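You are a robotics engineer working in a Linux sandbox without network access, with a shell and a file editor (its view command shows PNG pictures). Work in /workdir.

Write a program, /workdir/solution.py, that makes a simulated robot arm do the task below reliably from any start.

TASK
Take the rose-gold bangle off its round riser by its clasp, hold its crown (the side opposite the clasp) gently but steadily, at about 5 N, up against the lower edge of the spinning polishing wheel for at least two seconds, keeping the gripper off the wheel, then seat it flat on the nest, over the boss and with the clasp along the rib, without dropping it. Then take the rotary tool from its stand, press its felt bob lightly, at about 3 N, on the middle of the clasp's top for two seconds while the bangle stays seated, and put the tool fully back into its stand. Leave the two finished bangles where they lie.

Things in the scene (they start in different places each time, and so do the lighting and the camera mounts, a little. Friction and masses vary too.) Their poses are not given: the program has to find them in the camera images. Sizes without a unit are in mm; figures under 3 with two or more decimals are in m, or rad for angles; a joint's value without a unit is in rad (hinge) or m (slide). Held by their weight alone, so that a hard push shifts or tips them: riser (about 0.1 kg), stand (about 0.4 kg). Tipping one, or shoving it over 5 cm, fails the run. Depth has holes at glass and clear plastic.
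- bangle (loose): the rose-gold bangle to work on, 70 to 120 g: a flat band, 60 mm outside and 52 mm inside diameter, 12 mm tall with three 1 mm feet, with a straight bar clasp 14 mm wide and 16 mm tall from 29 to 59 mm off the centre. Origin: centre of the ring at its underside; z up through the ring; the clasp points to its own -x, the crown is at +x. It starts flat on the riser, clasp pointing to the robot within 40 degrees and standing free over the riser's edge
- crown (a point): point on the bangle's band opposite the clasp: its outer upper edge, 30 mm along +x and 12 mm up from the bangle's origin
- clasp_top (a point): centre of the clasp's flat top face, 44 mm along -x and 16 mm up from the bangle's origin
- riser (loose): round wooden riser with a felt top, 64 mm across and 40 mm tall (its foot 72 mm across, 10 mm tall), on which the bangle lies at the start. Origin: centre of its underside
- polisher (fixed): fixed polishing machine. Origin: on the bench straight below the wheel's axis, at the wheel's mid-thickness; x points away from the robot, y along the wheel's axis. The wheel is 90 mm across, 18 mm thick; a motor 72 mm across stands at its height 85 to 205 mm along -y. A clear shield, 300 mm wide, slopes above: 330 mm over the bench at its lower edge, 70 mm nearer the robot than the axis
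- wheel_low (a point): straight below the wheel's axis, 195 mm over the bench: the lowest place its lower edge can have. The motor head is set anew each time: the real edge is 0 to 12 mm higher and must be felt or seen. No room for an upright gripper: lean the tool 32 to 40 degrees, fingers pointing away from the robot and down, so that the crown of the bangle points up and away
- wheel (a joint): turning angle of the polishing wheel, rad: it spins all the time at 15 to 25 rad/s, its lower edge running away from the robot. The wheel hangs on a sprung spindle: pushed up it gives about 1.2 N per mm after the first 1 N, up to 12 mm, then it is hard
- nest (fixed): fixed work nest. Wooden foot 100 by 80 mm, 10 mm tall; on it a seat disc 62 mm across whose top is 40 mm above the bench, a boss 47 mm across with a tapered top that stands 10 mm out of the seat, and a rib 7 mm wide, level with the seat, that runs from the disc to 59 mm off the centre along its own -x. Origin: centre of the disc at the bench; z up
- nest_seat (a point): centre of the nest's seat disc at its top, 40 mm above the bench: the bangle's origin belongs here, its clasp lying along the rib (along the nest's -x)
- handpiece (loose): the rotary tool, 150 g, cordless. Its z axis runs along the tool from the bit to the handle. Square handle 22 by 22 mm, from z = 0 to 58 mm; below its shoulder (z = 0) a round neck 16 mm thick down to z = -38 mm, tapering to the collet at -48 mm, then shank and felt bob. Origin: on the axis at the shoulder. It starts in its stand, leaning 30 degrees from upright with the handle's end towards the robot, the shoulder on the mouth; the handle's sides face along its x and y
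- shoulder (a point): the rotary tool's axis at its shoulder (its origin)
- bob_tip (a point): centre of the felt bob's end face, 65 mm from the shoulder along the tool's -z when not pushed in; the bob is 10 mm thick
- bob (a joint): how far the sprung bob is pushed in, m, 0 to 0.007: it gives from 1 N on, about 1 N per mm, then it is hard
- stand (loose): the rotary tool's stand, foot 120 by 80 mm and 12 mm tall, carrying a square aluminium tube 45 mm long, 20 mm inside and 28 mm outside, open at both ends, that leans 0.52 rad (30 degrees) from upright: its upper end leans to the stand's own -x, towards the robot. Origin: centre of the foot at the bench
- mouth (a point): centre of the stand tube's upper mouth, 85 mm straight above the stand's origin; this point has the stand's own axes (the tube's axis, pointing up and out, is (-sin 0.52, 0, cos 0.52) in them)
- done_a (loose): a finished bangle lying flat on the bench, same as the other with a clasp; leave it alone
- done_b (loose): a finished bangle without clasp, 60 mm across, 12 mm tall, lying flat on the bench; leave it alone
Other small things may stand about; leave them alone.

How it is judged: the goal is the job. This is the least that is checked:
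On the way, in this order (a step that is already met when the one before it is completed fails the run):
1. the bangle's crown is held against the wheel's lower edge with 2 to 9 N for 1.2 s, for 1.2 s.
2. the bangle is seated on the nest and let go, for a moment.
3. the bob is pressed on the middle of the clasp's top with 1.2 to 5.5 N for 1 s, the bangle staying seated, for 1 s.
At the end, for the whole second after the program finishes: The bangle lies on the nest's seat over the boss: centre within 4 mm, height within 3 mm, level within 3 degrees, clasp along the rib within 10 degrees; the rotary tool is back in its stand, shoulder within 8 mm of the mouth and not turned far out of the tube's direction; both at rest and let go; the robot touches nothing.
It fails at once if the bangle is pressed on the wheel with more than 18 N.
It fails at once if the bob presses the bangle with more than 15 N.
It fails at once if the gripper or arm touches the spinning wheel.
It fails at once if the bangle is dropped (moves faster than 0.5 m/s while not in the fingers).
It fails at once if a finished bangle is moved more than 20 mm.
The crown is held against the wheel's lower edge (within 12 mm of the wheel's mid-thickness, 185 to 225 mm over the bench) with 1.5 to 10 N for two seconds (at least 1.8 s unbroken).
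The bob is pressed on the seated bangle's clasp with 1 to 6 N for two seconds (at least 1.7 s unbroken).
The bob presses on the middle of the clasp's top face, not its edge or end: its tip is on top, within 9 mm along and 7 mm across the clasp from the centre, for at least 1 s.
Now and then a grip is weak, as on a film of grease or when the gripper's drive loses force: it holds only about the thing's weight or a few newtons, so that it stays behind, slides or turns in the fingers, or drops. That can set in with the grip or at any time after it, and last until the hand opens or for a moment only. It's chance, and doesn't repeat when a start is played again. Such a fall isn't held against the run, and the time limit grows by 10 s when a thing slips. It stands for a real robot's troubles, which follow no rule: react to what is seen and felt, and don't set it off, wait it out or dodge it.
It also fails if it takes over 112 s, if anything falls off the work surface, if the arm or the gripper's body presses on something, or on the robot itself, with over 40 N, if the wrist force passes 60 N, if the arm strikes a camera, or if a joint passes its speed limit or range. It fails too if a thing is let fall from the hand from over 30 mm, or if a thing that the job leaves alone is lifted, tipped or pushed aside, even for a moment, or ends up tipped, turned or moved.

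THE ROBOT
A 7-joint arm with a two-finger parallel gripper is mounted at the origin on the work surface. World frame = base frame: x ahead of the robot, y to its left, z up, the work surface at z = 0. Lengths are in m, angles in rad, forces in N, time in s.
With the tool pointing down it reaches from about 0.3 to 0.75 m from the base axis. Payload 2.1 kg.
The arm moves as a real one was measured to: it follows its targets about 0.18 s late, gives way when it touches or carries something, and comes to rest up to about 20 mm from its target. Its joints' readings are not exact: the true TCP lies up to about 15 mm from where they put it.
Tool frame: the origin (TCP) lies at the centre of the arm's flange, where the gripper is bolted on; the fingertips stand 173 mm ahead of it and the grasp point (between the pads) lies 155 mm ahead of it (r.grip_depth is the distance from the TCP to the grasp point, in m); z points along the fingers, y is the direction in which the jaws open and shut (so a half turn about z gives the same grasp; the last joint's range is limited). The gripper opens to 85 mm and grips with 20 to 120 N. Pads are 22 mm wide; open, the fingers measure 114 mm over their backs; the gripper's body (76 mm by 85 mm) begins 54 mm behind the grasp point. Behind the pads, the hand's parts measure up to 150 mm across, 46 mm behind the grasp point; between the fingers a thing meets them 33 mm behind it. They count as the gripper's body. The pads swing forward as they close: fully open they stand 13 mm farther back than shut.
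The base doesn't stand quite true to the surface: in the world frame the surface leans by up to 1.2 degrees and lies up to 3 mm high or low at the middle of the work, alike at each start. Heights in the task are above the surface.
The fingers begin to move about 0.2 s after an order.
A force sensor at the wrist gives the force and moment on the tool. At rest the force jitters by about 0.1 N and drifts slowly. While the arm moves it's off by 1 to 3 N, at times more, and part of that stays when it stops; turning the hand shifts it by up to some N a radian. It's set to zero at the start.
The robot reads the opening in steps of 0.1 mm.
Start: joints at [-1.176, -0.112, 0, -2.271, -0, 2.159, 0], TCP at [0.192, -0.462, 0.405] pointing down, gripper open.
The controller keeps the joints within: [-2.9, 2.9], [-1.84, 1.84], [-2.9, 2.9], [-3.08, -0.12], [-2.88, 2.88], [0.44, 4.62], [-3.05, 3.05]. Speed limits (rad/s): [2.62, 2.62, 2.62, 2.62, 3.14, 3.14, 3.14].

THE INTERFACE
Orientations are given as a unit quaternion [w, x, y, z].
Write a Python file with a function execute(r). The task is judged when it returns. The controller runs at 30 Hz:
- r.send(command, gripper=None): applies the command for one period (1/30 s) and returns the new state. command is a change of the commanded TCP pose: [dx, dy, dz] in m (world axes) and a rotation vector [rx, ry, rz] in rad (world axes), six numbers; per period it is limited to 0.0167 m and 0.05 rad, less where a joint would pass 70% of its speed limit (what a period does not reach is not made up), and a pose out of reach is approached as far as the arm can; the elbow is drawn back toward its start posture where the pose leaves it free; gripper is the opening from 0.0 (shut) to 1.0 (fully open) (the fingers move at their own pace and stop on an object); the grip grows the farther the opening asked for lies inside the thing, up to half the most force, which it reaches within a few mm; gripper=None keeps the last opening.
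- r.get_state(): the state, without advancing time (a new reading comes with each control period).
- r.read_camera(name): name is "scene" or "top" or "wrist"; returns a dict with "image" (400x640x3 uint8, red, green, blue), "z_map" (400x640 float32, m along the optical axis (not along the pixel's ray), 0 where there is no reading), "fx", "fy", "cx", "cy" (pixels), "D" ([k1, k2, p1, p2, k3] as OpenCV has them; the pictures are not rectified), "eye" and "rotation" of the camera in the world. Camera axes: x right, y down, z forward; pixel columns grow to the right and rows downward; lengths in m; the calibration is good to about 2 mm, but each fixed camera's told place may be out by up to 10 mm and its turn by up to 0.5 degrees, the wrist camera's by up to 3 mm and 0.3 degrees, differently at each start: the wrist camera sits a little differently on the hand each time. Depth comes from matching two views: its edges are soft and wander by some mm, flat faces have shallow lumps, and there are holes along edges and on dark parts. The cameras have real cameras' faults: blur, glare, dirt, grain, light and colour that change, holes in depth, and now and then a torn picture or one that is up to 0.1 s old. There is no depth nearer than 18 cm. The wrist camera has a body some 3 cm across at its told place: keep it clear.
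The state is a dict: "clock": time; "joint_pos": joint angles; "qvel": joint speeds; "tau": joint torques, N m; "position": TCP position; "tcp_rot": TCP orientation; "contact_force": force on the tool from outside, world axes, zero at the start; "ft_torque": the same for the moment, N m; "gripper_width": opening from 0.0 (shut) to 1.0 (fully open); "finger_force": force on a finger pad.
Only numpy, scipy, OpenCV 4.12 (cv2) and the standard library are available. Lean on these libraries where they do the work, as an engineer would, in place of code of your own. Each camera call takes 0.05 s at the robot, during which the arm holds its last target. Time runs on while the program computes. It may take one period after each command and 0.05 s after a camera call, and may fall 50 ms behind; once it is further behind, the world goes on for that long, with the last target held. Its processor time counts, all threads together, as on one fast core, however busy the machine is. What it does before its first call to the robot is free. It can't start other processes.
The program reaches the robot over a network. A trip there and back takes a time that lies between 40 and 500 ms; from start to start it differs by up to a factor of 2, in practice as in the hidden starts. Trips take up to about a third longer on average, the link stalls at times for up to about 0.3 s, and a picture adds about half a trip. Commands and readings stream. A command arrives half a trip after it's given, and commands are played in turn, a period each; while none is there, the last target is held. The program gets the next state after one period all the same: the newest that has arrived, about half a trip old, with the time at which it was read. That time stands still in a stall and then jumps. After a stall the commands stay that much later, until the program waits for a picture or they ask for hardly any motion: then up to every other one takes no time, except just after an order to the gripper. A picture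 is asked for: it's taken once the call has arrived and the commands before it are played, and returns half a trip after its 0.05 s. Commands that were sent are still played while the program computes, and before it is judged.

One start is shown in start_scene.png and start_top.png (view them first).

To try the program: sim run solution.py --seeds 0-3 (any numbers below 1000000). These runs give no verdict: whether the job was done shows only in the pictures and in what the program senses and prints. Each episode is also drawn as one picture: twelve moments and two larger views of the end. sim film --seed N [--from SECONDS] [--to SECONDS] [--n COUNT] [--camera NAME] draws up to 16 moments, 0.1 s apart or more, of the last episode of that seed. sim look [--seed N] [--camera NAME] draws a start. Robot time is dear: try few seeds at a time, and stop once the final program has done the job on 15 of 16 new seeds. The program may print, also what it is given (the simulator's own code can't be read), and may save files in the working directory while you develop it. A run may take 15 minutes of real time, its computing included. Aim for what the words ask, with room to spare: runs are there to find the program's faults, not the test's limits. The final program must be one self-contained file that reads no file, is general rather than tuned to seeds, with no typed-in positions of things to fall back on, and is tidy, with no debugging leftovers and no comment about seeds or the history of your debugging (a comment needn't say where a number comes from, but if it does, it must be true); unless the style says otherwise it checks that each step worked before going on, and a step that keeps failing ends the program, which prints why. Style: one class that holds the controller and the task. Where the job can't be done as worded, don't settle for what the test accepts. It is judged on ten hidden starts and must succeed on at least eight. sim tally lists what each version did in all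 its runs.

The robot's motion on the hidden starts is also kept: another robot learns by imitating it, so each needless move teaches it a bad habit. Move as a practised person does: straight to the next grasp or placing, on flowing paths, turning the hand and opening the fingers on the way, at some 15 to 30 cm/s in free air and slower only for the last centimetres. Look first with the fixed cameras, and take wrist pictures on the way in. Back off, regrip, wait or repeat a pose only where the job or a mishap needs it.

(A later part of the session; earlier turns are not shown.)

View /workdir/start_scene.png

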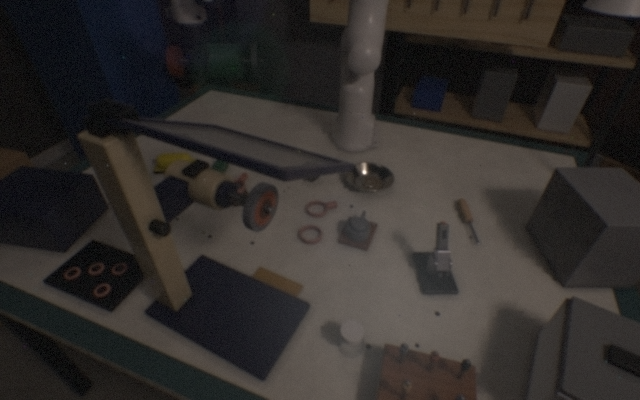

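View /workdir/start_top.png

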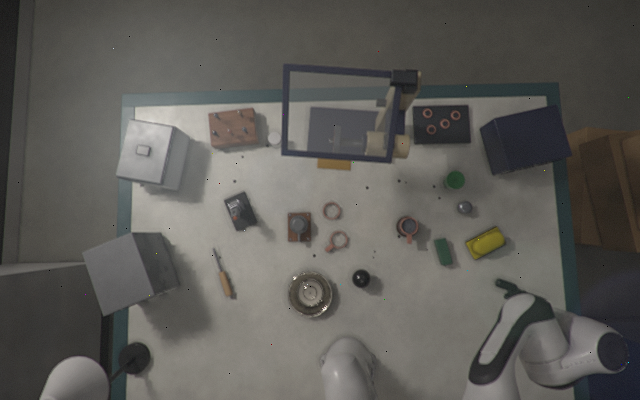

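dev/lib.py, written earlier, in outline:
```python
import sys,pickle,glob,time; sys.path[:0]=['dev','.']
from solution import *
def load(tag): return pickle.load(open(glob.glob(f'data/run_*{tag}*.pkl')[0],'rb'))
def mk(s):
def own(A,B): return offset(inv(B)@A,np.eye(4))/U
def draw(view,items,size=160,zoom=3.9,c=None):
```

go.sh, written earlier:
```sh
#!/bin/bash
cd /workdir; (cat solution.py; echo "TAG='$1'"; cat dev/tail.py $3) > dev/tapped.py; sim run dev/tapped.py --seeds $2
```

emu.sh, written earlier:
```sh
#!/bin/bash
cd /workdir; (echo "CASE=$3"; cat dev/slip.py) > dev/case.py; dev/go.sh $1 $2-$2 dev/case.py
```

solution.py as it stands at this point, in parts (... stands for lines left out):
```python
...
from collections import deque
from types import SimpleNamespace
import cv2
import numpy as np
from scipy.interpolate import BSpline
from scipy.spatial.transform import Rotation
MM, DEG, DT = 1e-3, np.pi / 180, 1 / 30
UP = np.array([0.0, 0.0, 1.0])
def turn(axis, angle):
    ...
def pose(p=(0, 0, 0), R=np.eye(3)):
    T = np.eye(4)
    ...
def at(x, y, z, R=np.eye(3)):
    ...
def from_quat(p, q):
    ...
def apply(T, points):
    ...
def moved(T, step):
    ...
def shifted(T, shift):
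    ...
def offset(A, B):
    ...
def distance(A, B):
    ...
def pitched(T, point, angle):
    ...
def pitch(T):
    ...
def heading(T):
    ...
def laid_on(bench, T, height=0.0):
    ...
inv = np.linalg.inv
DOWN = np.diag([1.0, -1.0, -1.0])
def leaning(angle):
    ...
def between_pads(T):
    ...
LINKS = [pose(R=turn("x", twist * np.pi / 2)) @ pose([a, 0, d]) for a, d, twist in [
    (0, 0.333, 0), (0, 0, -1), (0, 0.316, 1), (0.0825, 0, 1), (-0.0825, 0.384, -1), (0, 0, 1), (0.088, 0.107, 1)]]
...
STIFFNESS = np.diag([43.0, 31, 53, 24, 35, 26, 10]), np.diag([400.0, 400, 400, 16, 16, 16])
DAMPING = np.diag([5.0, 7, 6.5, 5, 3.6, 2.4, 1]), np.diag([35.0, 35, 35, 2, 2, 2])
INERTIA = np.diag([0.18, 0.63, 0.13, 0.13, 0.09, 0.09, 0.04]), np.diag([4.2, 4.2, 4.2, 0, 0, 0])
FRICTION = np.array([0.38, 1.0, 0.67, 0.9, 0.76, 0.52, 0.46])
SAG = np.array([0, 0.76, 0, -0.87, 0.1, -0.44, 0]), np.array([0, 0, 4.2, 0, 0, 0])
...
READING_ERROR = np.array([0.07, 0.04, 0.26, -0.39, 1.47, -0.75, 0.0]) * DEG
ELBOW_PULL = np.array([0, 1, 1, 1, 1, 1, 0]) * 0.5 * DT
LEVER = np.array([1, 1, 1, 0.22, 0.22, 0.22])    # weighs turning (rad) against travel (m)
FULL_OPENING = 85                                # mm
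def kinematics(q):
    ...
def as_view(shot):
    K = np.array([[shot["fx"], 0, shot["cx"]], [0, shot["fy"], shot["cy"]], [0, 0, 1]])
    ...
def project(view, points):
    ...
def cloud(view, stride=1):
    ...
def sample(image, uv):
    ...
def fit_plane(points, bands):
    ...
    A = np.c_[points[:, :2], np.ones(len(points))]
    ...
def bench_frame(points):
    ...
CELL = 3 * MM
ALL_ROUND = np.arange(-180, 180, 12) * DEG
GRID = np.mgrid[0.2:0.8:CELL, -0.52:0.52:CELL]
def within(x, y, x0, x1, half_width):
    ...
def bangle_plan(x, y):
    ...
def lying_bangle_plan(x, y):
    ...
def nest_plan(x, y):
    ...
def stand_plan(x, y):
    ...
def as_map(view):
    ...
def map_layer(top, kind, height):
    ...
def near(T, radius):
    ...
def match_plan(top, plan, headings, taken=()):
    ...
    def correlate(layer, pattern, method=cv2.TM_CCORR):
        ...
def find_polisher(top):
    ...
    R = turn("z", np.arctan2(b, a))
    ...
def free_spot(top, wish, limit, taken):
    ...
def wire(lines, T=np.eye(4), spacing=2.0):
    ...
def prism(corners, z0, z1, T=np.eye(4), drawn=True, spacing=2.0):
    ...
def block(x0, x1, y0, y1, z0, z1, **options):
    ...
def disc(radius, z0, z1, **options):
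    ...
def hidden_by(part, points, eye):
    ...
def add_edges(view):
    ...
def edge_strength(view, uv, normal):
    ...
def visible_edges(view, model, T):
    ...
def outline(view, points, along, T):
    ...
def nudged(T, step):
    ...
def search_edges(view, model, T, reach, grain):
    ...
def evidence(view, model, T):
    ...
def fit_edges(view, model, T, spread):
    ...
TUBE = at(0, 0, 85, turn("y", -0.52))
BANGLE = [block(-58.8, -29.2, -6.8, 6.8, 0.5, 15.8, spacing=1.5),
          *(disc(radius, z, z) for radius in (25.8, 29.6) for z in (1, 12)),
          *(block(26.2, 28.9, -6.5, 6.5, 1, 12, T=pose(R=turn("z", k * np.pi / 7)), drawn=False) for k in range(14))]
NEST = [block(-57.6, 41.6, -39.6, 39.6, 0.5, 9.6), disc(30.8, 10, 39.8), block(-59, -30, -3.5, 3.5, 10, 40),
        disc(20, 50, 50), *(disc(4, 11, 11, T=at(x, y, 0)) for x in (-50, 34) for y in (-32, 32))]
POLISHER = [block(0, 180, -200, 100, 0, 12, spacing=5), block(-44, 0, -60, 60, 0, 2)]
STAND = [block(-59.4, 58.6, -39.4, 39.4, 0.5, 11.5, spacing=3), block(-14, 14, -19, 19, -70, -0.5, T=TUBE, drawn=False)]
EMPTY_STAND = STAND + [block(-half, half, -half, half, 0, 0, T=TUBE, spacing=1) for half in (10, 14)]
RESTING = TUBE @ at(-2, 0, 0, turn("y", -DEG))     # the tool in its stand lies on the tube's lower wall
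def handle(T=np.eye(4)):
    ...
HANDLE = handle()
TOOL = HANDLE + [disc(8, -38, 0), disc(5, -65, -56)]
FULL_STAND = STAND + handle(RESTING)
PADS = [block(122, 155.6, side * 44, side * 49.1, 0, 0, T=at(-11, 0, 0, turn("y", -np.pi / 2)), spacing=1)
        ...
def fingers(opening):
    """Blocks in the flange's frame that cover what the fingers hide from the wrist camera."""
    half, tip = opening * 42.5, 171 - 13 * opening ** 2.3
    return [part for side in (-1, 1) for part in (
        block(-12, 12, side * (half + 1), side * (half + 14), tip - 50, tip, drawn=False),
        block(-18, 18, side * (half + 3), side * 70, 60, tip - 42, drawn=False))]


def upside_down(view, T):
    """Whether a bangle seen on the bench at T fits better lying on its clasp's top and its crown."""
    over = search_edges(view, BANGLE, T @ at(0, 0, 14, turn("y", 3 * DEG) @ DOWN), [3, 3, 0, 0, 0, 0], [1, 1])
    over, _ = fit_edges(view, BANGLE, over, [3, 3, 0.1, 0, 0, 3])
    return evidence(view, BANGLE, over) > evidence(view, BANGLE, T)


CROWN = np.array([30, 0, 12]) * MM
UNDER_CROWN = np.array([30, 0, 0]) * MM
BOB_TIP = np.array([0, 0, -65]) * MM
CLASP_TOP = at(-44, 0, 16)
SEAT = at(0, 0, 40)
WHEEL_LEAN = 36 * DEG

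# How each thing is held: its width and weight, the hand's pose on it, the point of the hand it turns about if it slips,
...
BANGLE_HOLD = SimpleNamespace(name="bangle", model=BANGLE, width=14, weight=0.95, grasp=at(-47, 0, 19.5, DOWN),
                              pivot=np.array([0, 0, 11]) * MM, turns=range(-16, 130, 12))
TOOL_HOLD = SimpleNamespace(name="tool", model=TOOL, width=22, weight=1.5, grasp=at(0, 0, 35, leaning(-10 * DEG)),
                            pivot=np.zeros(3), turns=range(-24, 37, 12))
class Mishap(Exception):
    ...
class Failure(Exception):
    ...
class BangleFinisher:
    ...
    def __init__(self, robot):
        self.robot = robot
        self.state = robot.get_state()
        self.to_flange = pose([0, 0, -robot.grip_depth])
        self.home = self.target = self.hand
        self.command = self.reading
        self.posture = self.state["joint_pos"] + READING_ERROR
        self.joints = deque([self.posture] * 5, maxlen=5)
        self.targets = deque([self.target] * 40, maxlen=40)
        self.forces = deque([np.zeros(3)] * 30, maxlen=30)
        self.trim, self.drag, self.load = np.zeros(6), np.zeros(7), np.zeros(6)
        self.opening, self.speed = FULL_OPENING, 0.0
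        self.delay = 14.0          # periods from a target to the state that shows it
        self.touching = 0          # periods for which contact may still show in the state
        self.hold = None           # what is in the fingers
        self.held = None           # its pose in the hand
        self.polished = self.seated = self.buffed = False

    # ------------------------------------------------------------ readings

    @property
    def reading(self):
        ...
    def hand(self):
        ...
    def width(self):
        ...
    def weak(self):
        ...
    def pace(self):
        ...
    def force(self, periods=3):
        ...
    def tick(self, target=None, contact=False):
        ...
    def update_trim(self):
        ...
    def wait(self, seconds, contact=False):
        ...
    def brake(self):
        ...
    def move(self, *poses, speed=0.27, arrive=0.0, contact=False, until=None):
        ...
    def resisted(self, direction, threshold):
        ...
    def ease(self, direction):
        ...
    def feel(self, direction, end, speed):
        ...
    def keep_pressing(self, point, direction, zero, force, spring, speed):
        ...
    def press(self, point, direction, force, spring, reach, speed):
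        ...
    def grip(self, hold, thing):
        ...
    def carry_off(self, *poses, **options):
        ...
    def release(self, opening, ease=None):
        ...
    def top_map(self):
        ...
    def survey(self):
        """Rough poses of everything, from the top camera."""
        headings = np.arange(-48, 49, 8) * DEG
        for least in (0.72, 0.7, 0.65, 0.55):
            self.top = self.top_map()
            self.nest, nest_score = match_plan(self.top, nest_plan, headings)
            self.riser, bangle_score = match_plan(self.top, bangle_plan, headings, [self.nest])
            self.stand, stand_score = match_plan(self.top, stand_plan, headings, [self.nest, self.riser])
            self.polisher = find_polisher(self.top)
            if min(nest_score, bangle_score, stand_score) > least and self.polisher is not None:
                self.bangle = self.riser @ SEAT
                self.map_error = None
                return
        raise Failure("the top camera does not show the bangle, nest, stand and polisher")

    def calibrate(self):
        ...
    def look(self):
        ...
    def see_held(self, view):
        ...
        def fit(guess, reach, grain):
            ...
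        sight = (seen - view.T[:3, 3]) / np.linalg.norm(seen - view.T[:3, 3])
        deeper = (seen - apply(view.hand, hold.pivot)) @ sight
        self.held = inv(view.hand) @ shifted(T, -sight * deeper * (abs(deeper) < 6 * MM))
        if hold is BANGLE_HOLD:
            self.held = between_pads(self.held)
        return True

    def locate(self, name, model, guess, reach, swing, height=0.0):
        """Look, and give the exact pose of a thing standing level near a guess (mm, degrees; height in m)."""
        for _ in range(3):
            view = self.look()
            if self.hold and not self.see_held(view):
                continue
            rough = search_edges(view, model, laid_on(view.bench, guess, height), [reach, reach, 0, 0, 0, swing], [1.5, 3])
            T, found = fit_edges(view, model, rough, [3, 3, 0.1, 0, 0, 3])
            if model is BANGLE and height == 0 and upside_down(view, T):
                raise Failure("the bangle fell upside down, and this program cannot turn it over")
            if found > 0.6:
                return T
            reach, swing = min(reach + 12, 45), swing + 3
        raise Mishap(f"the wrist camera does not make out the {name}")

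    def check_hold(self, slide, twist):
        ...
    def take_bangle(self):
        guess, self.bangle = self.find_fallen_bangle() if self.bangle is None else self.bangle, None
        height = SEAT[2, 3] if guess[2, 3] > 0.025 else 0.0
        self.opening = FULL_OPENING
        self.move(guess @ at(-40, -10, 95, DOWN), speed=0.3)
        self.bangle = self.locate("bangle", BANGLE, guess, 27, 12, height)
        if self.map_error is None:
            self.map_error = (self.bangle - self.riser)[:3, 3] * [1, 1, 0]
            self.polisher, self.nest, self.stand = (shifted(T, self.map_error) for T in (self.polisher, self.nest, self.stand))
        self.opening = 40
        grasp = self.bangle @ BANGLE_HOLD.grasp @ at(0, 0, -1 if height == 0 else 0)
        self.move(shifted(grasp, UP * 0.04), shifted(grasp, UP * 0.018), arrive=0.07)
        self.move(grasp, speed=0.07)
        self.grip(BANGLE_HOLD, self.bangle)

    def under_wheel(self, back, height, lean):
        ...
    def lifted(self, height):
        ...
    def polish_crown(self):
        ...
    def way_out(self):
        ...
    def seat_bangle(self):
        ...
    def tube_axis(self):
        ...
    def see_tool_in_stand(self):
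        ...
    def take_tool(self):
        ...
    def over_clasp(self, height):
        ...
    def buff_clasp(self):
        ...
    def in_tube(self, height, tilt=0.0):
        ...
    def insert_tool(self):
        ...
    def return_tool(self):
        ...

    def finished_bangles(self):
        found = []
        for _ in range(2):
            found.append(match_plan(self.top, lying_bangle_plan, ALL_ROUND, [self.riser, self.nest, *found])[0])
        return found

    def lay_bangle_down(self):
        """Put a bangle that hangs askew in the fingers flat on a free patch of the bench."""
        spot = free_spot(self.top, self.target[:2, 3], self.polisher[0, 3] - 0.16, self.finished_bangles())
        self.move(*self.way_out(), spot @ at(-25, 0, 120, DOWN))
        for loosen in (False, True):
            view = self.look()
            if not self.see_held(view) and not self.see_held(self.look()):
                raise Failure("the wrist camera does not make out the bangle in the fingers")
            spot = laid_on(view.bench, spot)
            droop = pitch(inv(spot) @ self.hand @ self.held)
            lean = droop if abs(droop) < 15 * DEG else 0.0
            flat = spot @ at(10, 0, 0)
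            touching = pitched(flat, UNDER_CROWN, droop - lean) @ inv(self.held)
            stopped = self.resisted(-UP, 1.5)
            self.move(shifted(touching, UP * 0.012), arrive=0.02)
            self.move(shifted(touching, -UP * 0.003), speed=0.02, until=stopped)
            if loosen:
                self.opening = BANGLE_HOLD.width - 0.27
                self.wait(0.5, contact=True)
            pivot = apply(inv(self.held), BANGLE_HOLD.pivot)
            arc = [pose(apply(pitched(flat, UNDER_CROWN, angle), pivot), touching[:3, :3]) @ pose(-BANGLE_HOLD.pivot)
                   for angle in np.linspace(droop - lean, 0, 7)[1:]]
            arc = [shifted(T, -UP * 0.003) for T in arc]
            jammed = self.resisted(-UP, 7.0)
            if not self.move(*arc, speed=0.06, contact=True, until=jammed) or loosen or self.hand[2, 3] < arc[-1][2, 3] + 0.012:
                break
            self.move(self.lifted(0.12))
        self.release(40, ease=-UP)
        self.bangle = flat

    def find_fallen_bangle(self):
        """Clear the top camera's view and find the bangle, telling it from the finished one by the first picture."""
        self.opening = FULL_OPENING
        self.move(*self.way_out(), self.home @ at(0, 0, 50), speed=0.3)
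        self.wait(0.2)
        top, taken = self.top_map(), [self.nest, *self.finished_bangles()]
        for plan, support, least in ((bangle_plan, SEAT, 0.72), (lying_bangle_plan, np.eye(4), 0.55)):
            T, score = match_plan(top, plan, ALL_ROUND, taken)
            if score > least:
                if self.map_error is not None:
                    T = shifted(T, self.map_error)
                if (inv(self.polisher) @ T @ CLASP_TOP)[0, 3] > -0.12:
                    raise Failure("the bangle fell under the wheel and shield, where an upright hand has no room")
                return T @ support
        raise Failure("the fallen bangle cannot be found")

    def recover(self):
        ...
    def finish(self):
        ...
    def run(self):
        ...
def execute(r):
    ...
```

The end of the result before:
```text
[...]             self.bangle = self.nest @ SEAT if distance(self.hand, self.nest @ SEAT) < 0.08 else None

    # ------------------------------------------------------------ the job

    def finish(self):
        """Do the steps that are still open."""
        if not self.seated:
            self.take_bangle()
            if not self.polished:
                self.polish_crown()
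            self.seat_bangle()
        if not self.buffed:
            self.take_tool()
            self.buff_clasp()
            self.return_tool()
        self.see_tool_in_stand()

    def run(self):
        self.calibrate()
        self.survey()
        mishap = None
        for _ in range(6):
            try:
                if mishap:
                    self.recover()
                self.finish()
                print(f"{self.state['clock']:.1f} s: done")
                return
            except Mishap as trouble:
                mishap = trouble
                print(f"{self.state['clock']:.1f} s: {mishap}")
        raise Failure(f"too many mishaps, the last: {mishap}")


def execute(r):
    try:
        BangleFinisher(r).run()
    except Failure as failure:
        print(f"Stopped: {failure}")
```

```bash
cd /workdir && cat dev/emu.sh dev/go.sh dev/tail.py; cat dev/ev.py; ls dev data | head -150; sim tally
```

```text
#!/bin/bash
cd /workdir; (echo "CASE=$3"; cat dev/slip.py) > dev/case.py; dev/go.sh $1 $2-$2 dev/case.py
#!/bin/bash
cd /workdir; (cat solution.py; echo "TAG='$1'"; cat dev/tail.py $3) > dev/tapped.py; sim run dev/tapped.py --seeds $2

# ---- development harness
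import pickle, glob, traceback, sys, os
np.set_printoptions(precision=1, suppress=True, linewidth=170)
class Tap:
    def __init__(s, r): s.r=r; s.grip_depth=r.grip_depth; s.log=[]; s.shots=[]; s.job=None
    def get_state(s): return s.r.get_state()
    def where(s):
        f=sys._getframe(2); names=[]
        while f and f.f_code.co_name not in('run','execute','finish'): names.append(f.f_code.co_name); f=f.f_back
        return [n for n in names if n!='tick'][::-1]
    def send(s, c, g=None):
        g=s.meddle(g)
        st=s.r.send(c,g); j=s.job
        s.log.append(dict(st,target=j.target,cmd=j.command,trim=j.trim.copy(),drag=j.drag.copy(),g=g,where=s.where(),delay=j.delay))
        return st
    def meddle(s,g): return g
    def read_camera(s, n):
        c=s.r.read_camera(n); j=s.job
        s.shots.append(dict(name=n,shot=c,state=s.r.get_state(),where=s.where(),vars={k:v for k,v in vars(j).items() if isinstance(v,np.ndarray)})); return c
def execute(r):
    t=Tap(r); t.job=BangleFinisher(t)
    try: t.job.run()
    except Exception: traceback.print_exc(file=sys.stdout)
    tag='%s_%04d'%(TAG,int(t.shots[1]['shot']['eye'][0]*1e6)%10000); print('log',tag)
    pickle.dump(dict(log=t.log,shots=t.shots),open('/workdir/data/run_%s.pkl'%tag,'wb'))

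_fit=fit_edges
def fit_edges(view,model,T,spread):
    R,q=_fit(view,model,T,spread); f=sys._getframe(1)
    if f.f_code.co_name=='locate': print('   %s %.2f'%(f.f_locals['name'],q),offset(inv(laid_on(view.bench,f.f_locals['guess'],f.f_locals['height']))@R,np.eye(4))/np.repeat([MM,DEG],3))
    return R,q
_see=BangleFinisher.see_held
def see(self,view):
    ok=_see(self,view); q=_fit(view,self.hold.model,view.screens[-1][1],[0]*6)[1]
    print('   held %s %.2f'%(self.hold.name,q),offset(self.hold.grasp@self.held,np.eye(4))/np.repeat([MM,DEG],3)); return ok
BangleFinisher.see_held=see
from lib import *
for f in sorted(glob.glob(f'data/run_{sys.argv[1]}*.pkl')):
    L=pickle.load(open(f,'rb'))['log'];o=[];prev=False
    for i,l in enumerate(L):
        w=i>25 and all(x['g']==0 for x in L[i-25:i+1]) and l['finger_force']<40 and l['gripper_width']<.3
        if w!=prev:o.append('%.1f %s F%.1f w%.1f'%(l['clock'],'/'.join(l['where'][:2]),L[min(i+3,len(L)-1)]['finger_force'],l['gripper_width']*85))
        prev=w
    if o:print(f,o)
data:
a.png
b.png
c.png
cal.pkl
ex0.pkl
ex1.pkl
ex2.pkl
f.txt
grab0.pkl
grab1.pkl
grab2.pkl
grab3.pkl
grab4.pkl
grab5.pkl
grab6.pkl
grab7.pkl
grav.npy
run_a_0003.pkl
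run_a_7469.pkl
run_b_2361.pkl
run_b_3328.pkl
run_b_4916.pkl
run_b_4925.pkl
run_b_9338.pkl
run_b_9542.pkl
run_c_1414.pkl
run_d_2414.pkl
run_d_4271.pkl
run_d_6606.pkl
run_e1_7056.pkl
run_e2_3730.pkl
run_e3_0116.pkl
run_e4_7056.pkl
run_e5_3730.pkl
run_f_1287.pkl
run_f_1303.pkl
run_f_1461.pkl
run_f_1648.pkl
run_f_1975.pkl
run_f_2365.pkl
run_f_5115.pkl
run_f_5298.pkl
run_f_5895.pkl
run_f_7502.pkl
run_f_9122.pkl
run_f_9710.pkl
scene.png
top.png
wrist.png

dev:
calfit.py
calobs.py
case.py
common.py
edge.py
emu.sh
ev.py
explore.py
explore_tail.py
fake.py
go.sh
grab.py
kin.py
lib.py
plot.py
ramp.py
shots.py
show.py
slip.py
t1.py
t10.py
t11.py
t12.py
t13.py
t14.py
t15.py
t16.py
t17.py
t18.py
t19.py
t2.py
t20.py
t21.py
t3.py
t4.py
t5.py
t6.py
t7.py
t8.py
t9.py
tail.py
tapped.py
v.py
v2.py
v2_solution.py
v3.py
vis.py
version 1, dev/grab.py: 8 runs, on seeds 0-7; peak wrist force 0 N, highest fall 0 mm, largest shift of a thing to be left alone 0 mm
version 2, dev/explore.py: 3 runs, on seeds 0-2; peak wrist force 1 N, highest fall 0 mm, largest shift of a thing to be left alone 0 mm
version 3, dev/tapped.py: 2 runs, on seeds 0-1; peak wrist force 24 N, highest fall 34 mm, largest shift of a thing to be left alone 0 mm
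version 4, dev/tapped.py: 6 runs, on seeds 2-7; peak wrist force 9 N, highest fall 0 mm, largest shift of a thing to be left alone 0 mm
version 5, dev/tapped.py: 1 runs, on seeds 8; peak wrist force 8 N, highest fall 0 mm, largest shift of a thing to be left alone 0 mm
version 6, dev/tapped.py: 3 runs, on seeds 9-11; peak wrist force 10 N, highest fall 1 mm, largest shift of a thing to be left alone 0 mm
version 7, dev/tapped.py: 1 runs, on seeds 12; peak wrist force 4 N, highest fall 62 mm, largest shift of a thing to be left alone 11 mm
version 8, dev/tapped.py: 1 runs, on seeds 13; peak wrist force 2 N, highest fall 15 mm, largest shift of a thing to be left alone 2 mm
version 9, dev/tapped.py: 1 runs, on seeds 14; peak wrist force 6 N, highest fall 0 mm, largest shift of a thing to be left alone 0 mm
version 10, dev/tapped.py: 12 runs, on seeds 15-26; peak wrist force 10 N, highest fall 1 mm, largest shift of a thing to be left alone 0 mm
version 11, dev/tapped.py: 1 runs, on seeds 12; peak wrist force 8 N, highest fall 0 mm, largest shift of a thing to be left alone 0 mm
version 12, dev/tapped.py: 1 runs, on seeds 13; peak wrist force 11 N, highest fall 1 mm, largest shift of a thing to be left alone 0 mm
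The program as it stands hasn't run.
```

```bash
cd /workdir && cat dev/slip.py; cat dev/case.py | head -3; cat dev/show.py
```

```text
# emulated weak grips: (phase, ticks after it starts, duration ticks or None = until the hand opens, mm inside)
def meddle(s,g):
    w=Tap.where(s) if False else [f.name for f in traceback.extract_stack()]
    if not hasattr(s,'n'): s.n=-1; s.over=False
    phase,sub,after,dur,inside=CASE
    if s.n<0 and phase in w and sub in w and s.job.hold: s.n=0; s.wid=s.job.hold.width
    if s.n>=0 and not s.over:
        s.n+=1
        if g*85>s.wid+3 or (dur and s.n>after+dur): s.over=True
        elif s.n>after: return max(g,(s.wid-inside)/85)
    return g
Tap.meddle=meddle
_send=Tap.send
def send(s,c,g=None):
    st=_send(s,c,g)
    if getattr(s,'n',-1)>=0 and not s.over and st['finger_force']>.2: st=dict(st,finger_force=60.)
    return st
Tap.send=send
CASE=('polish_crown','keep_pressing',20,25,.2)
# emulated weak grips: (phase, ticks after it starts, duration ticks or None = until the hand opens, mm inside)
def meddle(s,g):
import sys,pickle,glob; sys.path[:0]=['dev','.']
from solution import *;from plot import plot
d=pickle.load(open(glob.glob(f'data/run_*{sys.argv[1]}*.pkl')[0],'rb'));L=d['log']
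t0,t1=(float(sys.argv[2]),float(sys.argv[3])) if len(sys.argv)>3 else (0,999)
t=np.array([s['clock'] for s in L]);G=pose([0,0,.1547])
M=[kinematics(s['joint_pos']+READING_ERROR)[0]@G for s in L];C=[s['target'] for s in L]
e=[]
for i in range(len(L)):
    P=C[max(0,i-22):max(1,i-6)];k=np.argmin([np.linalg.norm(p[:3,3]-M[i][:3,3]) for p in P]);e.append(offset(M[i],P[k]))
e=np.array(e);m=(t>=t0)&(t<=t1)
mk=[(t[i],L[i]['where'][-1]) for i in range(1,len(L)) if L[i]['where']!=L[i-1]['where']]
A=lambda k:np.array([s[k] for s in L])
P=np.array(M)[:,:3,3];v=np.r_[0,np.linalg.norm(np.diff(P,axis=0),axis=1)/np.maximum(np.diff(t),1/60)]
plot(t[m],[(n,y[m]) for n,y in[('speed',v.clip(0,.4)),('err mm',np.clip(e[:,:3]*1e3,-8,8)),('rot err',np.clip(e[:,3:]/DEG,-2,2)),('trim',A('trim')*LEVER*1e3),('F',A('contact_force')),('T',A('ft_torque')),('w,ff',np.c_[A('gripper_width')*85,A('finger_force')]),('q',A('joint_pos'))]],'data/a.png',mk,H=210)
ims=[]
for s in d['shots']:
    if s['name']!='wrist':continue
    im=s['shot']['image'][...,::-1].copy();im=(255*(im/np.percentile(im,99.5)).clip(0,1)**.7).astype(np.uint8);cv2.putText(im,'%.1f '%s['state']['clock']+s['where'][0],(5,20),0,.6,(0,0,255),2);ims.append(im)
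ims=ims[1:];ims+=[ims[0]*0]*(-len(ims)%3)
cv2.imwrite('data/b.png',np.vstack([np.hstack(ims[i:i+3]) for i in range(0,len(ims),3)]))
```

```bash
cd /workdir && python - <<'E'
s=open('solution.py').read()
a=s.index('def upside_down'); b=s.index('CROWN = np.array([30')
s=s[:a]+s[b:]
s=s.replace('''            if model is BANGLE and height == 0 and upside_down(view, T):
                raise Failure("the bangle fell upside down, and this program cannot turn it over")
            if found > 0.6:
''','''            if found > least:
''')
s=s.replace("def locate(self, name, model, guess, reach, swing, height=0.0):","def locate(self, name, model, guess, reach, swing, height=0.0, least=0.6):")
s=s.replace('''        guess, self.bangle = self.find_fallen_bangle() if self.bangle is None else self.bangle, None
        height = SEAT[2, 3] if guess[2, 3] > 0.025 else 0.0
        self.opening = FULL_OPENING
        self.move(guess @ at(-40, -10, 95, DOWN), speed=0.3)
        self.bangle = self.locate("bangle", BANGLE, guess, 27, 12, height)
''','''        guess = self.find_fallen_bangle() if self.bangle is None else self.bangle
        on_bench = guess[2, 3] < 0.025
        self.opening, self.bangle = FULL_OPENING, None
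        self.move(guess @ at(-40, -10, 95, DOWN), speed=0.3)
        if on_bench:    # it may have fallen upside down, which fits less well
            self.bangle = self.locate("bangle lying right side up", BANGLE, guess, 27, 12, least=0.68)
        else:
            self.bangle = self.locate("bangle", BANGLE, guess, 27, 12, SEAT[2, 3])
''')
s=s.replace("at(0, 0, -1 if height == 0 else 0)","at(0, 0, -1 if on_bench else 0)")
s=s.replace('''        self.held = None           # its pose in the hand
''','''        self.held = None           # its pose in the hand
        self.force_at_rest = np.zeros(3)
        self.mount = self.told_mount = None    # the wrist camera on the flange
        self.top = None            # the top camera's first map
        self.map_error = None      # what the wrist camera adds to places on that map
        self.riser = self.nest = self.stand = self.polisher = self.bangle = None
''')
s=s.replace('''                self.bangle = self.riser @ SEAT
                self.map_error = None
''','''                self.bangle = self.riser @ SEAT
''')
open('solution.py','w').write(s)
E
python -m pyflakes solution.py 2>/dev/null; awk 'length>125' solution.py; dev/emu.sh g1 14 "('polish_crown','carry_off',35,25,.13)"
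```

```text
            self.polisher, self.nest, self.stand = (shifted(T, self.map_error) for T in (self.polisher, self.nest, self.stand))
            if not self.move(*arc, speed=0.06, contact=True, until=jammed) or loosen or self.hand[2, 3] < arc[-1][2, 3] + 0.012:
seed 14: stopped at 10.09 s: the arm or the gripper's body pressed on something with over 40 N (arm wrist2 on polisher_c5) (10.09 s, 0.74 s of it while the program computed)
  peaks (forces smoothed over 0.04 s; joint_speed as a share of its limit): {'wrist_N': 11.42, 'joint_speed': 0.43}
  printed:
       bangle 0.90 [  0.4 -11.   -0.   -0.    0.   -3.1]
       held bangle 0.71 [-85.9   0.  -33.    0.  118.6   0. ]
       polisher 0.74 [ 2.4  1.1  0.   0.  -0.   0.3]
    7.1 s: the bangle has moved in the fingers
       held bangle 0.84 [-97.5   0.  -21.8   0.  134.5   0. ]
seed 14 drawn, picture: /workdir/pics/film_41_14.png
1 run
```

View /workdir/pics/film_41_14.png

```bash
cd /workdir && sim film --seed 14 --from 5 --to 10.1 --n 12 --camera scene; ls data/run_g1*
```

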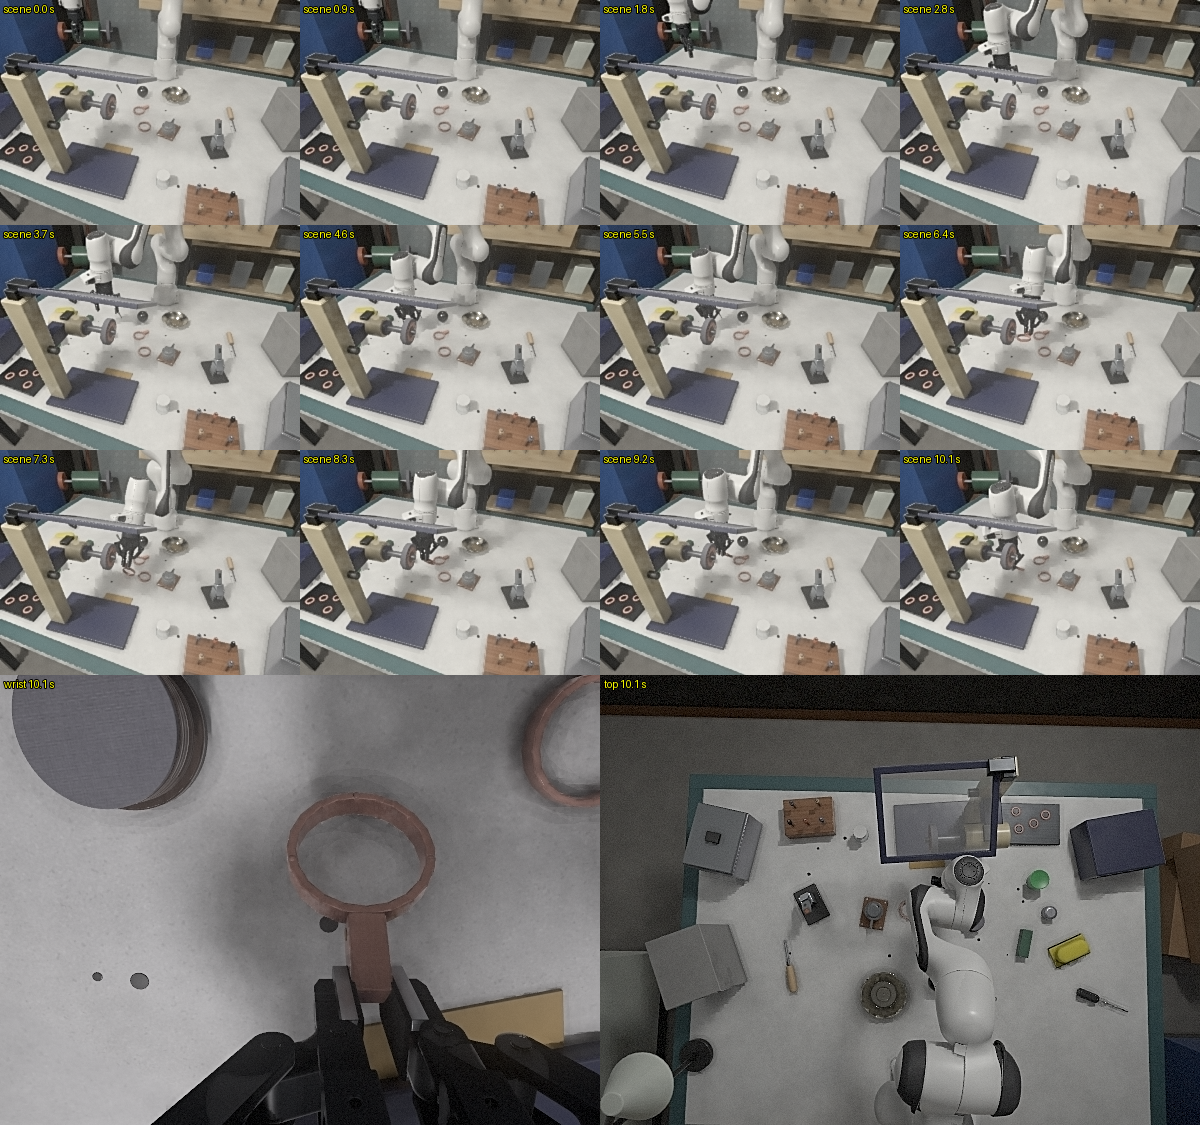

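```text
picture: /workdir/pics/part_3_14.png
ls: cannot access 'data/run_g1*': No such file or directory
```

```bash
cd /workdir && python - <<'E'
s=open('solution.py').read()
a=s.index('    def lay_bangle_down'); b=s.index('    def find_fallen_bangle')
s=s[:a]+'''    def lay_bangle_down(self):
        """Put a bangle that hangs askew flat on a free patch of the bench: crown first, then turning in the fingers."""
        spot = free_spot(self.top, self.target[:2, 3], self.polisher[0, 3] - 0.18, self.finished_bangles())
        self.move(*self.way_out(), spot @ at(-25, 0, 120, DOWN))
        for loosen in (False, True):
            view = self.look()
            if not self.see_held(view) and not self.see_held(self.look()):
                raise Failure("the wrist camera does not make out the bangle in the fingers")
            flat = laid_on(view.bench, spot) @ at(5, 0, 0)
            droop = pitch(inv(flat) @ self.hand @ self.held)
            # Leaning the hand levels a slight droop, and keeps a steep one from bringing the wrist up to the shield.
            lean = droop if abs(droop) < 15 * DEG else np.clip(droop - (85 if self.weak else 55) * DEG, 0, 50 * DEG)
            pivot = apply(inv(self.held), BANGLE_HOLD.pivot)
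            touching, *arc = (pose(apply(pitched(flat, UNDER_CROWN, share * (droop - lean)), pivot),
                                   flat[:3, :3] @ leaning(lean * (share if lean > 15 * DEG else 1)))
                              @ pose(-BANGLE_HOLD.pivot) for share in np.linspace(1, 0, 7))
            self.move(shifted(touching, UP * 0.012), arrive=0.02)
            self.move(shifted(touching, -UP * 0.003), speed=0.02, until=self.resisted(-UP, 1.5))
            if loosen:
                self.opening = BANGLE_HOLD.width - 0.27
                self.wait(0.5, contact=True)
            arc = [shifted(T, -UP * 0.003) for T in arc]
            jammed = self.move(*arc, speed=0.06, contact=True, until=self.resisted(-UP, 7.0))
            if not jammed or self.hand[2, 3] < arc[-1][2, 3] + 0.012:
                self.release(40, ease=-UP)
                self.bangle = flat
                return
            self.opening = 0
            self.move(self.lifted(0.12), spot @ at(-25, 0, 120, DOWN))
        raise Failure("the bangle is stuck askew in the fingers")

'''+s[b:]
s=s.replace('''            self.polisher, self.nest, self.stand = (shifted(T, self.map_error) for T in (self.polisher, self.nest, self.stand))
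''','''            self.polisher, self.nest, self.stand = (
                shifted(T, self.map_error) for T in (self.polisher, self.nest, self.stand))
''')
open('solution.py','w').write(s)
E
cat > dev/t22.py <<'E'
from lib import *
import solution as S
for f in sorted(glob.glob('data/run_[fd]_*.pkl')):
    d=pickle.load(open(f,'rb'))
    sh=[s for s in d['shots'] if s['name']=='top'][0]
    top=S.as_map(S.as_view(sh['shot'])); v=d['shots'][-1]['vars']
    j=S.BangleFinisher.__new__(S.BangleFinisher); j.top=top; j.riser=v['riser']; j.nest=v['nest']
    fin=j.finished_bangles(); o=[]
    busy = cv2.blur(top.height, (7, 7)) > 6
    for T in fin: busy |= S.near(T,.055)
    room = cv2.distanceTransform((~busy).astype(np.uint8), cv2.DIST_L2, 5) * 3
    for lim in(.16,.18):
        T=S.free_spot(top,v['polisher'][:2,3]-[.11,0],v['polisher'][0,3]-lim,fin)
        i=np.unravel_index(np.hypot(S.GRID[0]-T[0,3],S.GRID[1]-T[1,3]).argmin(),room.shape)
        o.append((np.round(T[:2,3],2),int(room[i])))
    print(f[-10:],np.round(v['polisher'][:2,3],2),o)
E
python dev/t22.py
```

```text
d_2414.pkl [ 0.7 -0. ] [(array([ 0.4, -0.2]), 75), (array([ 0.4, -0.2]), 75)]
d_4271.pkl [0.7 0. ] [(array([ 0.5, -0.1]), 68), (array([ 0.5, -0.1]), 66)]
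d_6606.pkl [ 0.7 -0. ] [(array([ 0.5, -0.1]), 66), (array([ 0.5, -0.1]), 58)]
f_1287.pkl [0.7 0. ] [(array([ 0.5, -0.1]), 69), (array([ 0.5, -0.1]), 69)]
f_1303.pkl [0.7 0. ] [(array([0.4, 0.2]), 75), (array([0.4, 0.2]), 75)]
f_1461.pkl [ 0.7 -0. ] [(array([ 0.4, -0.2]), 75), (array([ 0.4, -0.2]), 75)]
f_1648.pkl [0.7 0. ] [(array([ 0.5, -0.1]), 74), (array([ 0.5, -0.1]), 76)]
f_1975.pkl [ 0.7 -0. ] [(array([ 0.5, -0.1]), 75), (array([ 0.5, -0.1]), 76)]
f_2365.pkl [ 0.7 -0. ] [(array([ 0.5, -0.1]), 62), (array([ 0.5, -0.1]), 58)]
f_5115.pkl [0.7 0. ] [(array([0.4, 0.2]), 74), (array([0.4, 0.2]), 74)]
f_5298.pkl [ 0.7 -0. ] [(array([ 0.5, -0.1]), 72), (array([ 0.5, -0.1]), 69)]
f_5895.pkl [ 0.7 -0. ] [(array([ 0.5, -0.3]), 76), (array([ 0.5, -0.3]), 75)]
f_7502.pkl [ 0.7 -0. ] [(array([ 0.5, -0.1]), 60), (array([ 0.5, -0.3]), 76)]
f_9122.pkl [0.7 0. ] [(array([0.4, 0.2]), 74), (array([0.4, 0.2]), 74)]
f_9710.pkl [ 0.7 -0. ] [(array([ 0.5, -0.1]), 60), (array([ 0.5, -0.3]), 76)]
```

```bash
cd /workdir && sed -i 's/droop = pitch(inv(flat) @ self.hand @ self.held)/droop = -pitch(self.held)/' solution.py && dev/emu.sh g2 14 "('polish_crown','carry_off',35,25,.13)"
```

```text
seed 14: ran (22.48 s, 0.78 s of it while the program computed)
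  peaks (forces smoothed over 0.04 s; joint_speed as a share of its limit): {'wrist_N': 8.98, 'joint_speed': 0.64}
  printed:
       bangle 0.90 [  0.4 -11.   -0.   -0.    0.   -3.2]
       held bangle 0.66 [-85.    0.  -33.3   0.  118.    0. ]
       polisher 0.74 [ 2.5  1.1  0.  -0.   0.   0.4]
    7.2 s: the bangle has moved in the fingers
       held bangle 0.81 [-97.4   0.  -21.6   0.  134.9   0. ]
       held bangle 0.75 [-94.4   0.  -25.2   0.  130.4   0. ]
    Traceback (most recent call last):
      File "/workdir/dev/tapped.py", line 1057, in execute
        try: t.job.run()
             ~~~~~~~~~^^
      File "/workdir/dev/tapped.py", line 1019, in run
        self.recover()
        ~~~~~~~~~~~~^^
      File "/workdir/dev/tapped.py", line 993, in recover
        self.lay_bangle_down()
        ~~~~~~~~~~~~~~~~~~~~^^
      File "/workdir/dev/tapped.py", line 969, in lay_bangle_down
        raise Failure("the bangle is stuck askew in the fingers")
    program.Failure: the bangle is stuck askew in the fingers
    log g2_0116
seed 14 drawn, picture: /workdir/pics/film_42_14.png
1 run
```

```bash
cd /workdir && python dev/show.py g2_ 7 23; sim film --seed 14 --from 9 --to 22 --n 16 --camera wrist
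```

View /workdir/data/a.png

```text
picture: /workdir/pics/part_4_14.png
```

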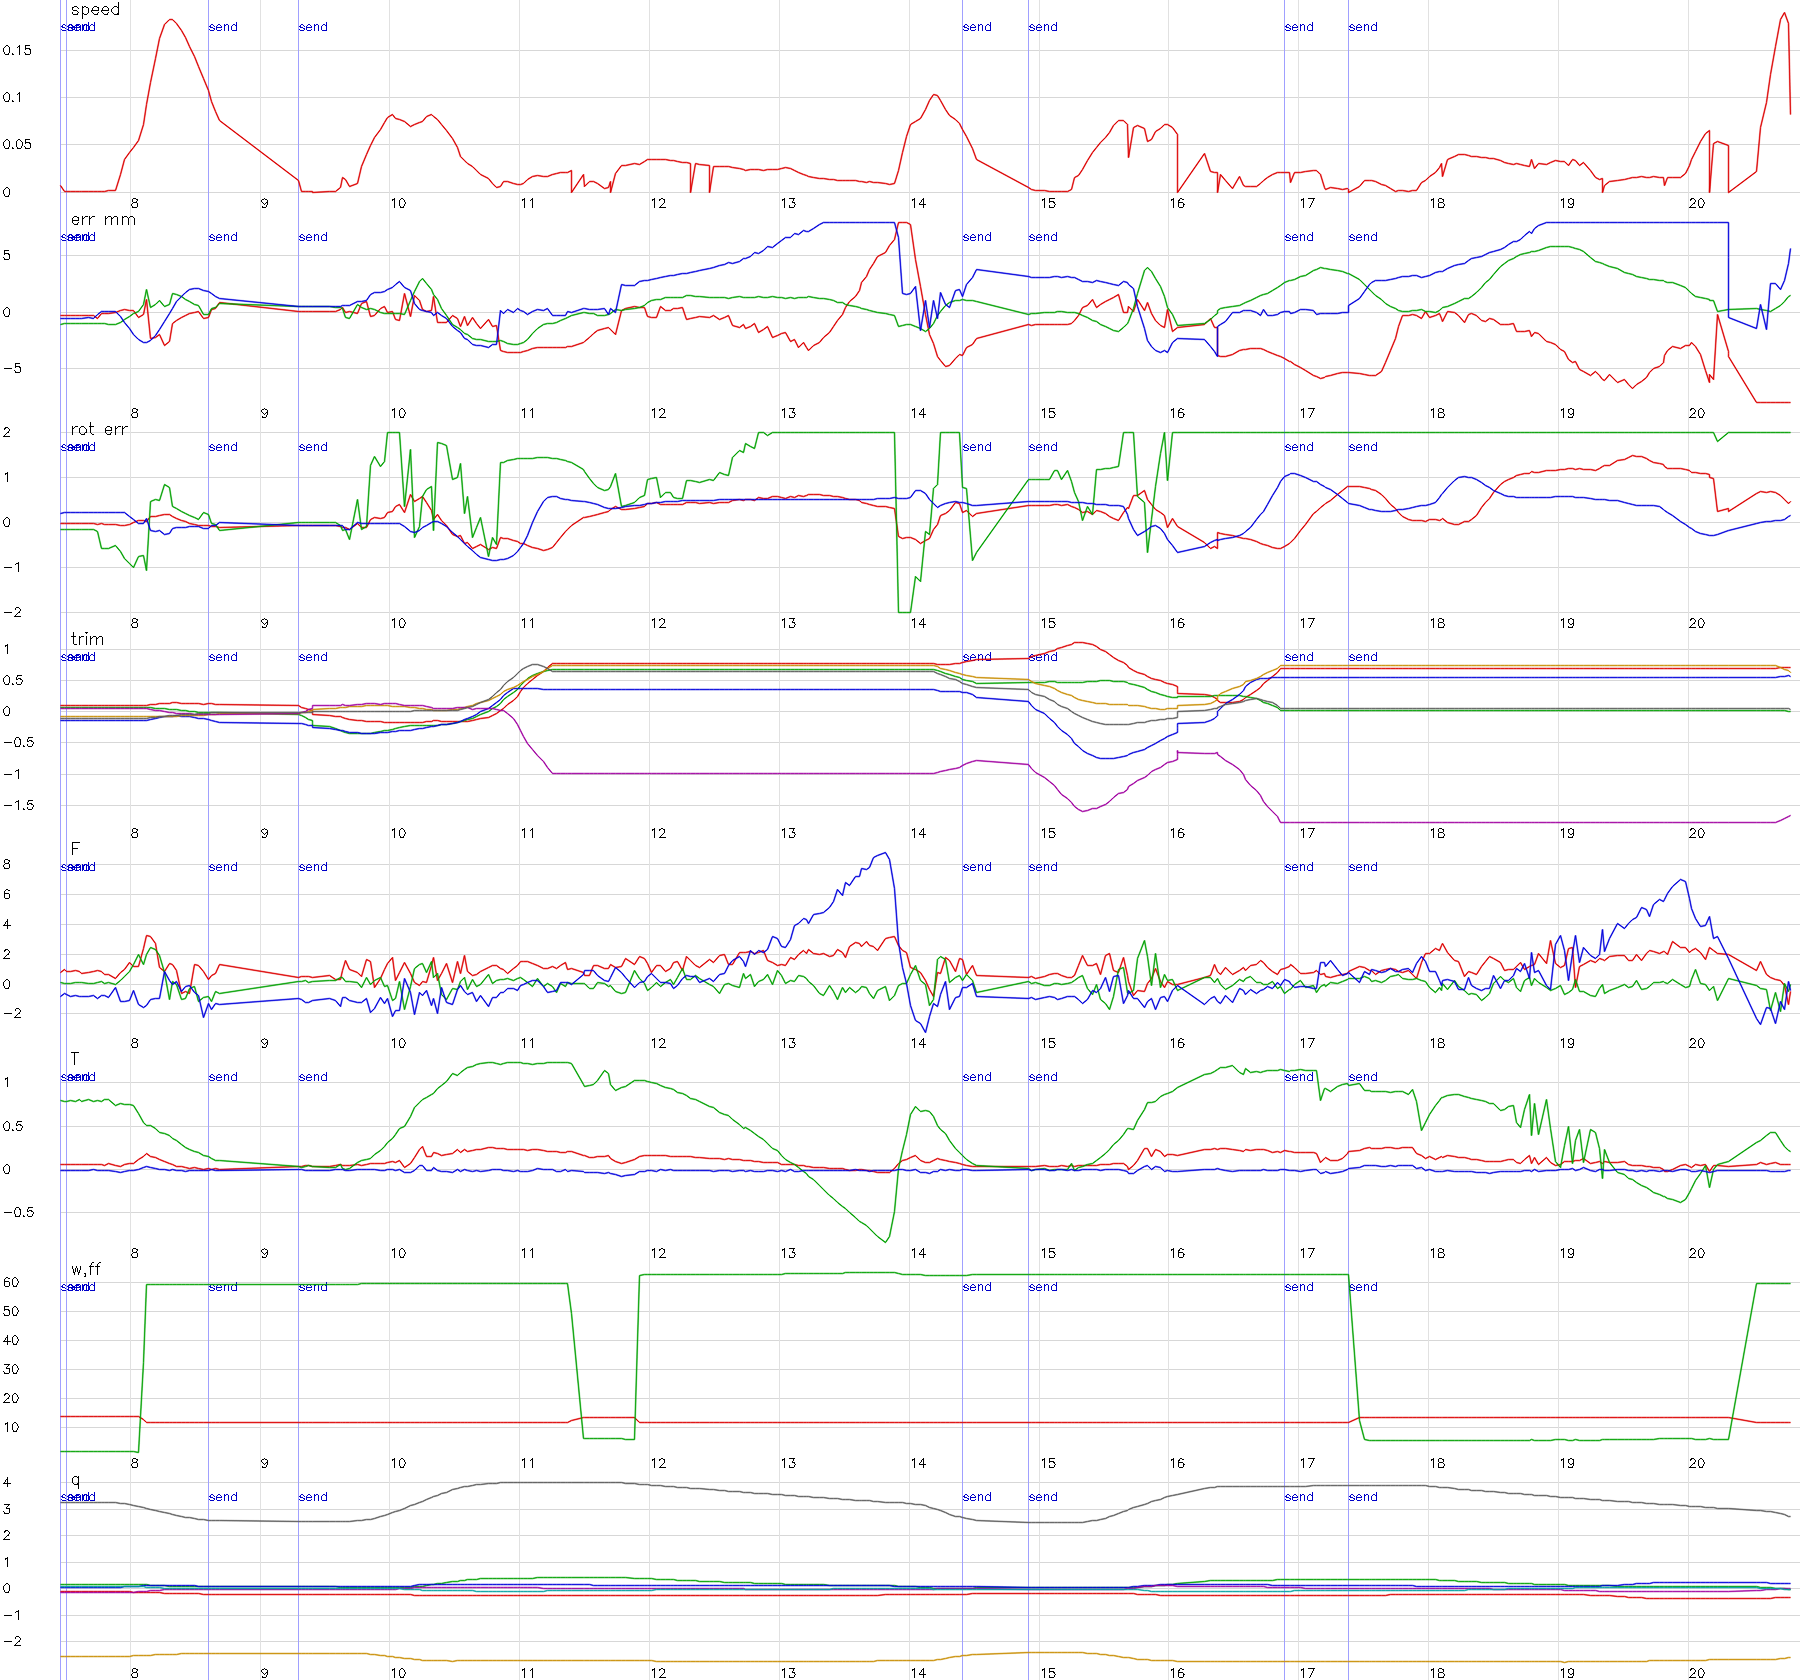

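```bash
cd /workdir && python - <<'E'
s=open('solution.py').read()
a=s.index('            # Leaning the hand levels'); b=s.index('            self.move(shifted(touching, UP * 0.012)')
s=s[:a]+'''            if abs(droop) < 15 * DEG:    # leaning the hand is enough to level it
                stages = [(0.0, droop)] * 2
            else:                        # lean so that it meets the bench crown ahead, and stand up towards the end
                lean = np.clip(droop - (85 if self.weak else 55) * DEG, 0, 50 * DEG)
                stages = [(share * (droop - lean), min(1, 2 * share) * lean) for share in np.linspace(1, 0, 7)]
            pivot = apply(inv(self.held), BANGLE_HOLD.pivot)
            touching, *arc = (pose(apply(pitched(flat, UNDER_CROWN, slope), pivot), flat[:3, :3] @ leaning(lean))
                              @ pose(-BANGLE_HOLD.pivot) for slope, lean in stages)
'''+s[b:]
open('solution.py','w').write(s)
E
dev/emu.sh g3 14 "('polish_crown','carry_off',35,25,.13)"
```

```text
seed 14: ran (63.87 s, 2.66 s of it while the program computed)
  peaks (forces smoothed over 0.04 s; joint_speed as a share of its limit): {'wrist_N': 8.45, 'joint_speed': 0.78}
  printed:
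       bangle 0.91 [  0.4 -11.   -0.   -0.    0.   -3.1]
       held bangle 0.62 [-69.3   0.  -40.    0.   98.4   0. ]
       polisher 0.66 [3.3 1.1 0.  0.  0.  0.1]
    7.0 s: the bangle has moved in the fingers
       held bangle 0.84 [-95.7   0.  -25.6   0.  135.    0. ]
       held bangle 0.81 [-95.6   0.  -25.8   0.  134.8   0. ]
       bangle lying right side up 0.10 [-28.3  13.8  -0.    0.    0.   -2.6]
       bangle lying right side up 0.18 [-36.  -42.1   0.    0.   -0.   -4.5]
       bangle lying right side up 0.36 [-50.  -43.4   0.   -0.   -0.   -9.1]
    24.9 s: the wrist camera does not make out the bangle lying right side up
       bangle lying right side up 0.83 [ 2.3 -2.8 -0.  -0.   0.   3. ]
    34.0 s: no firm grip on the bangle
       bangle lying right side up 0.82 [ 2.  -2.8 -0.   0.  -0.   3.1]
    43.5 s: no firm grip on the bangle
       bangle lying right side up 0.82 [ 2. -3. -0.  0.  0.  3.]
    52.9 s: no firm grip on the bangle
       bangle lying right side up 0.81 [ 2.2 -3.  -0.   0.  -0.   3. ]
    62.3 s: no firm grip on the bangle
    Traceback (most recent call last):
      File "/workdir/dev/tapped.py", line 1059, in execute
        try: t.job.run()
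             ~~~~~~~~~^^
      File "/workdir/dev/tapped.py", line 1028, in run
        raise Failure(f"too many mishaps, the last: {mishap}")
    program.Failure: too many mishaps, the last: no firm grip on the bangle
    log g3_0116
seed 14 drawn, picture: /workdir/pics/film_43_14.png
1 run
```

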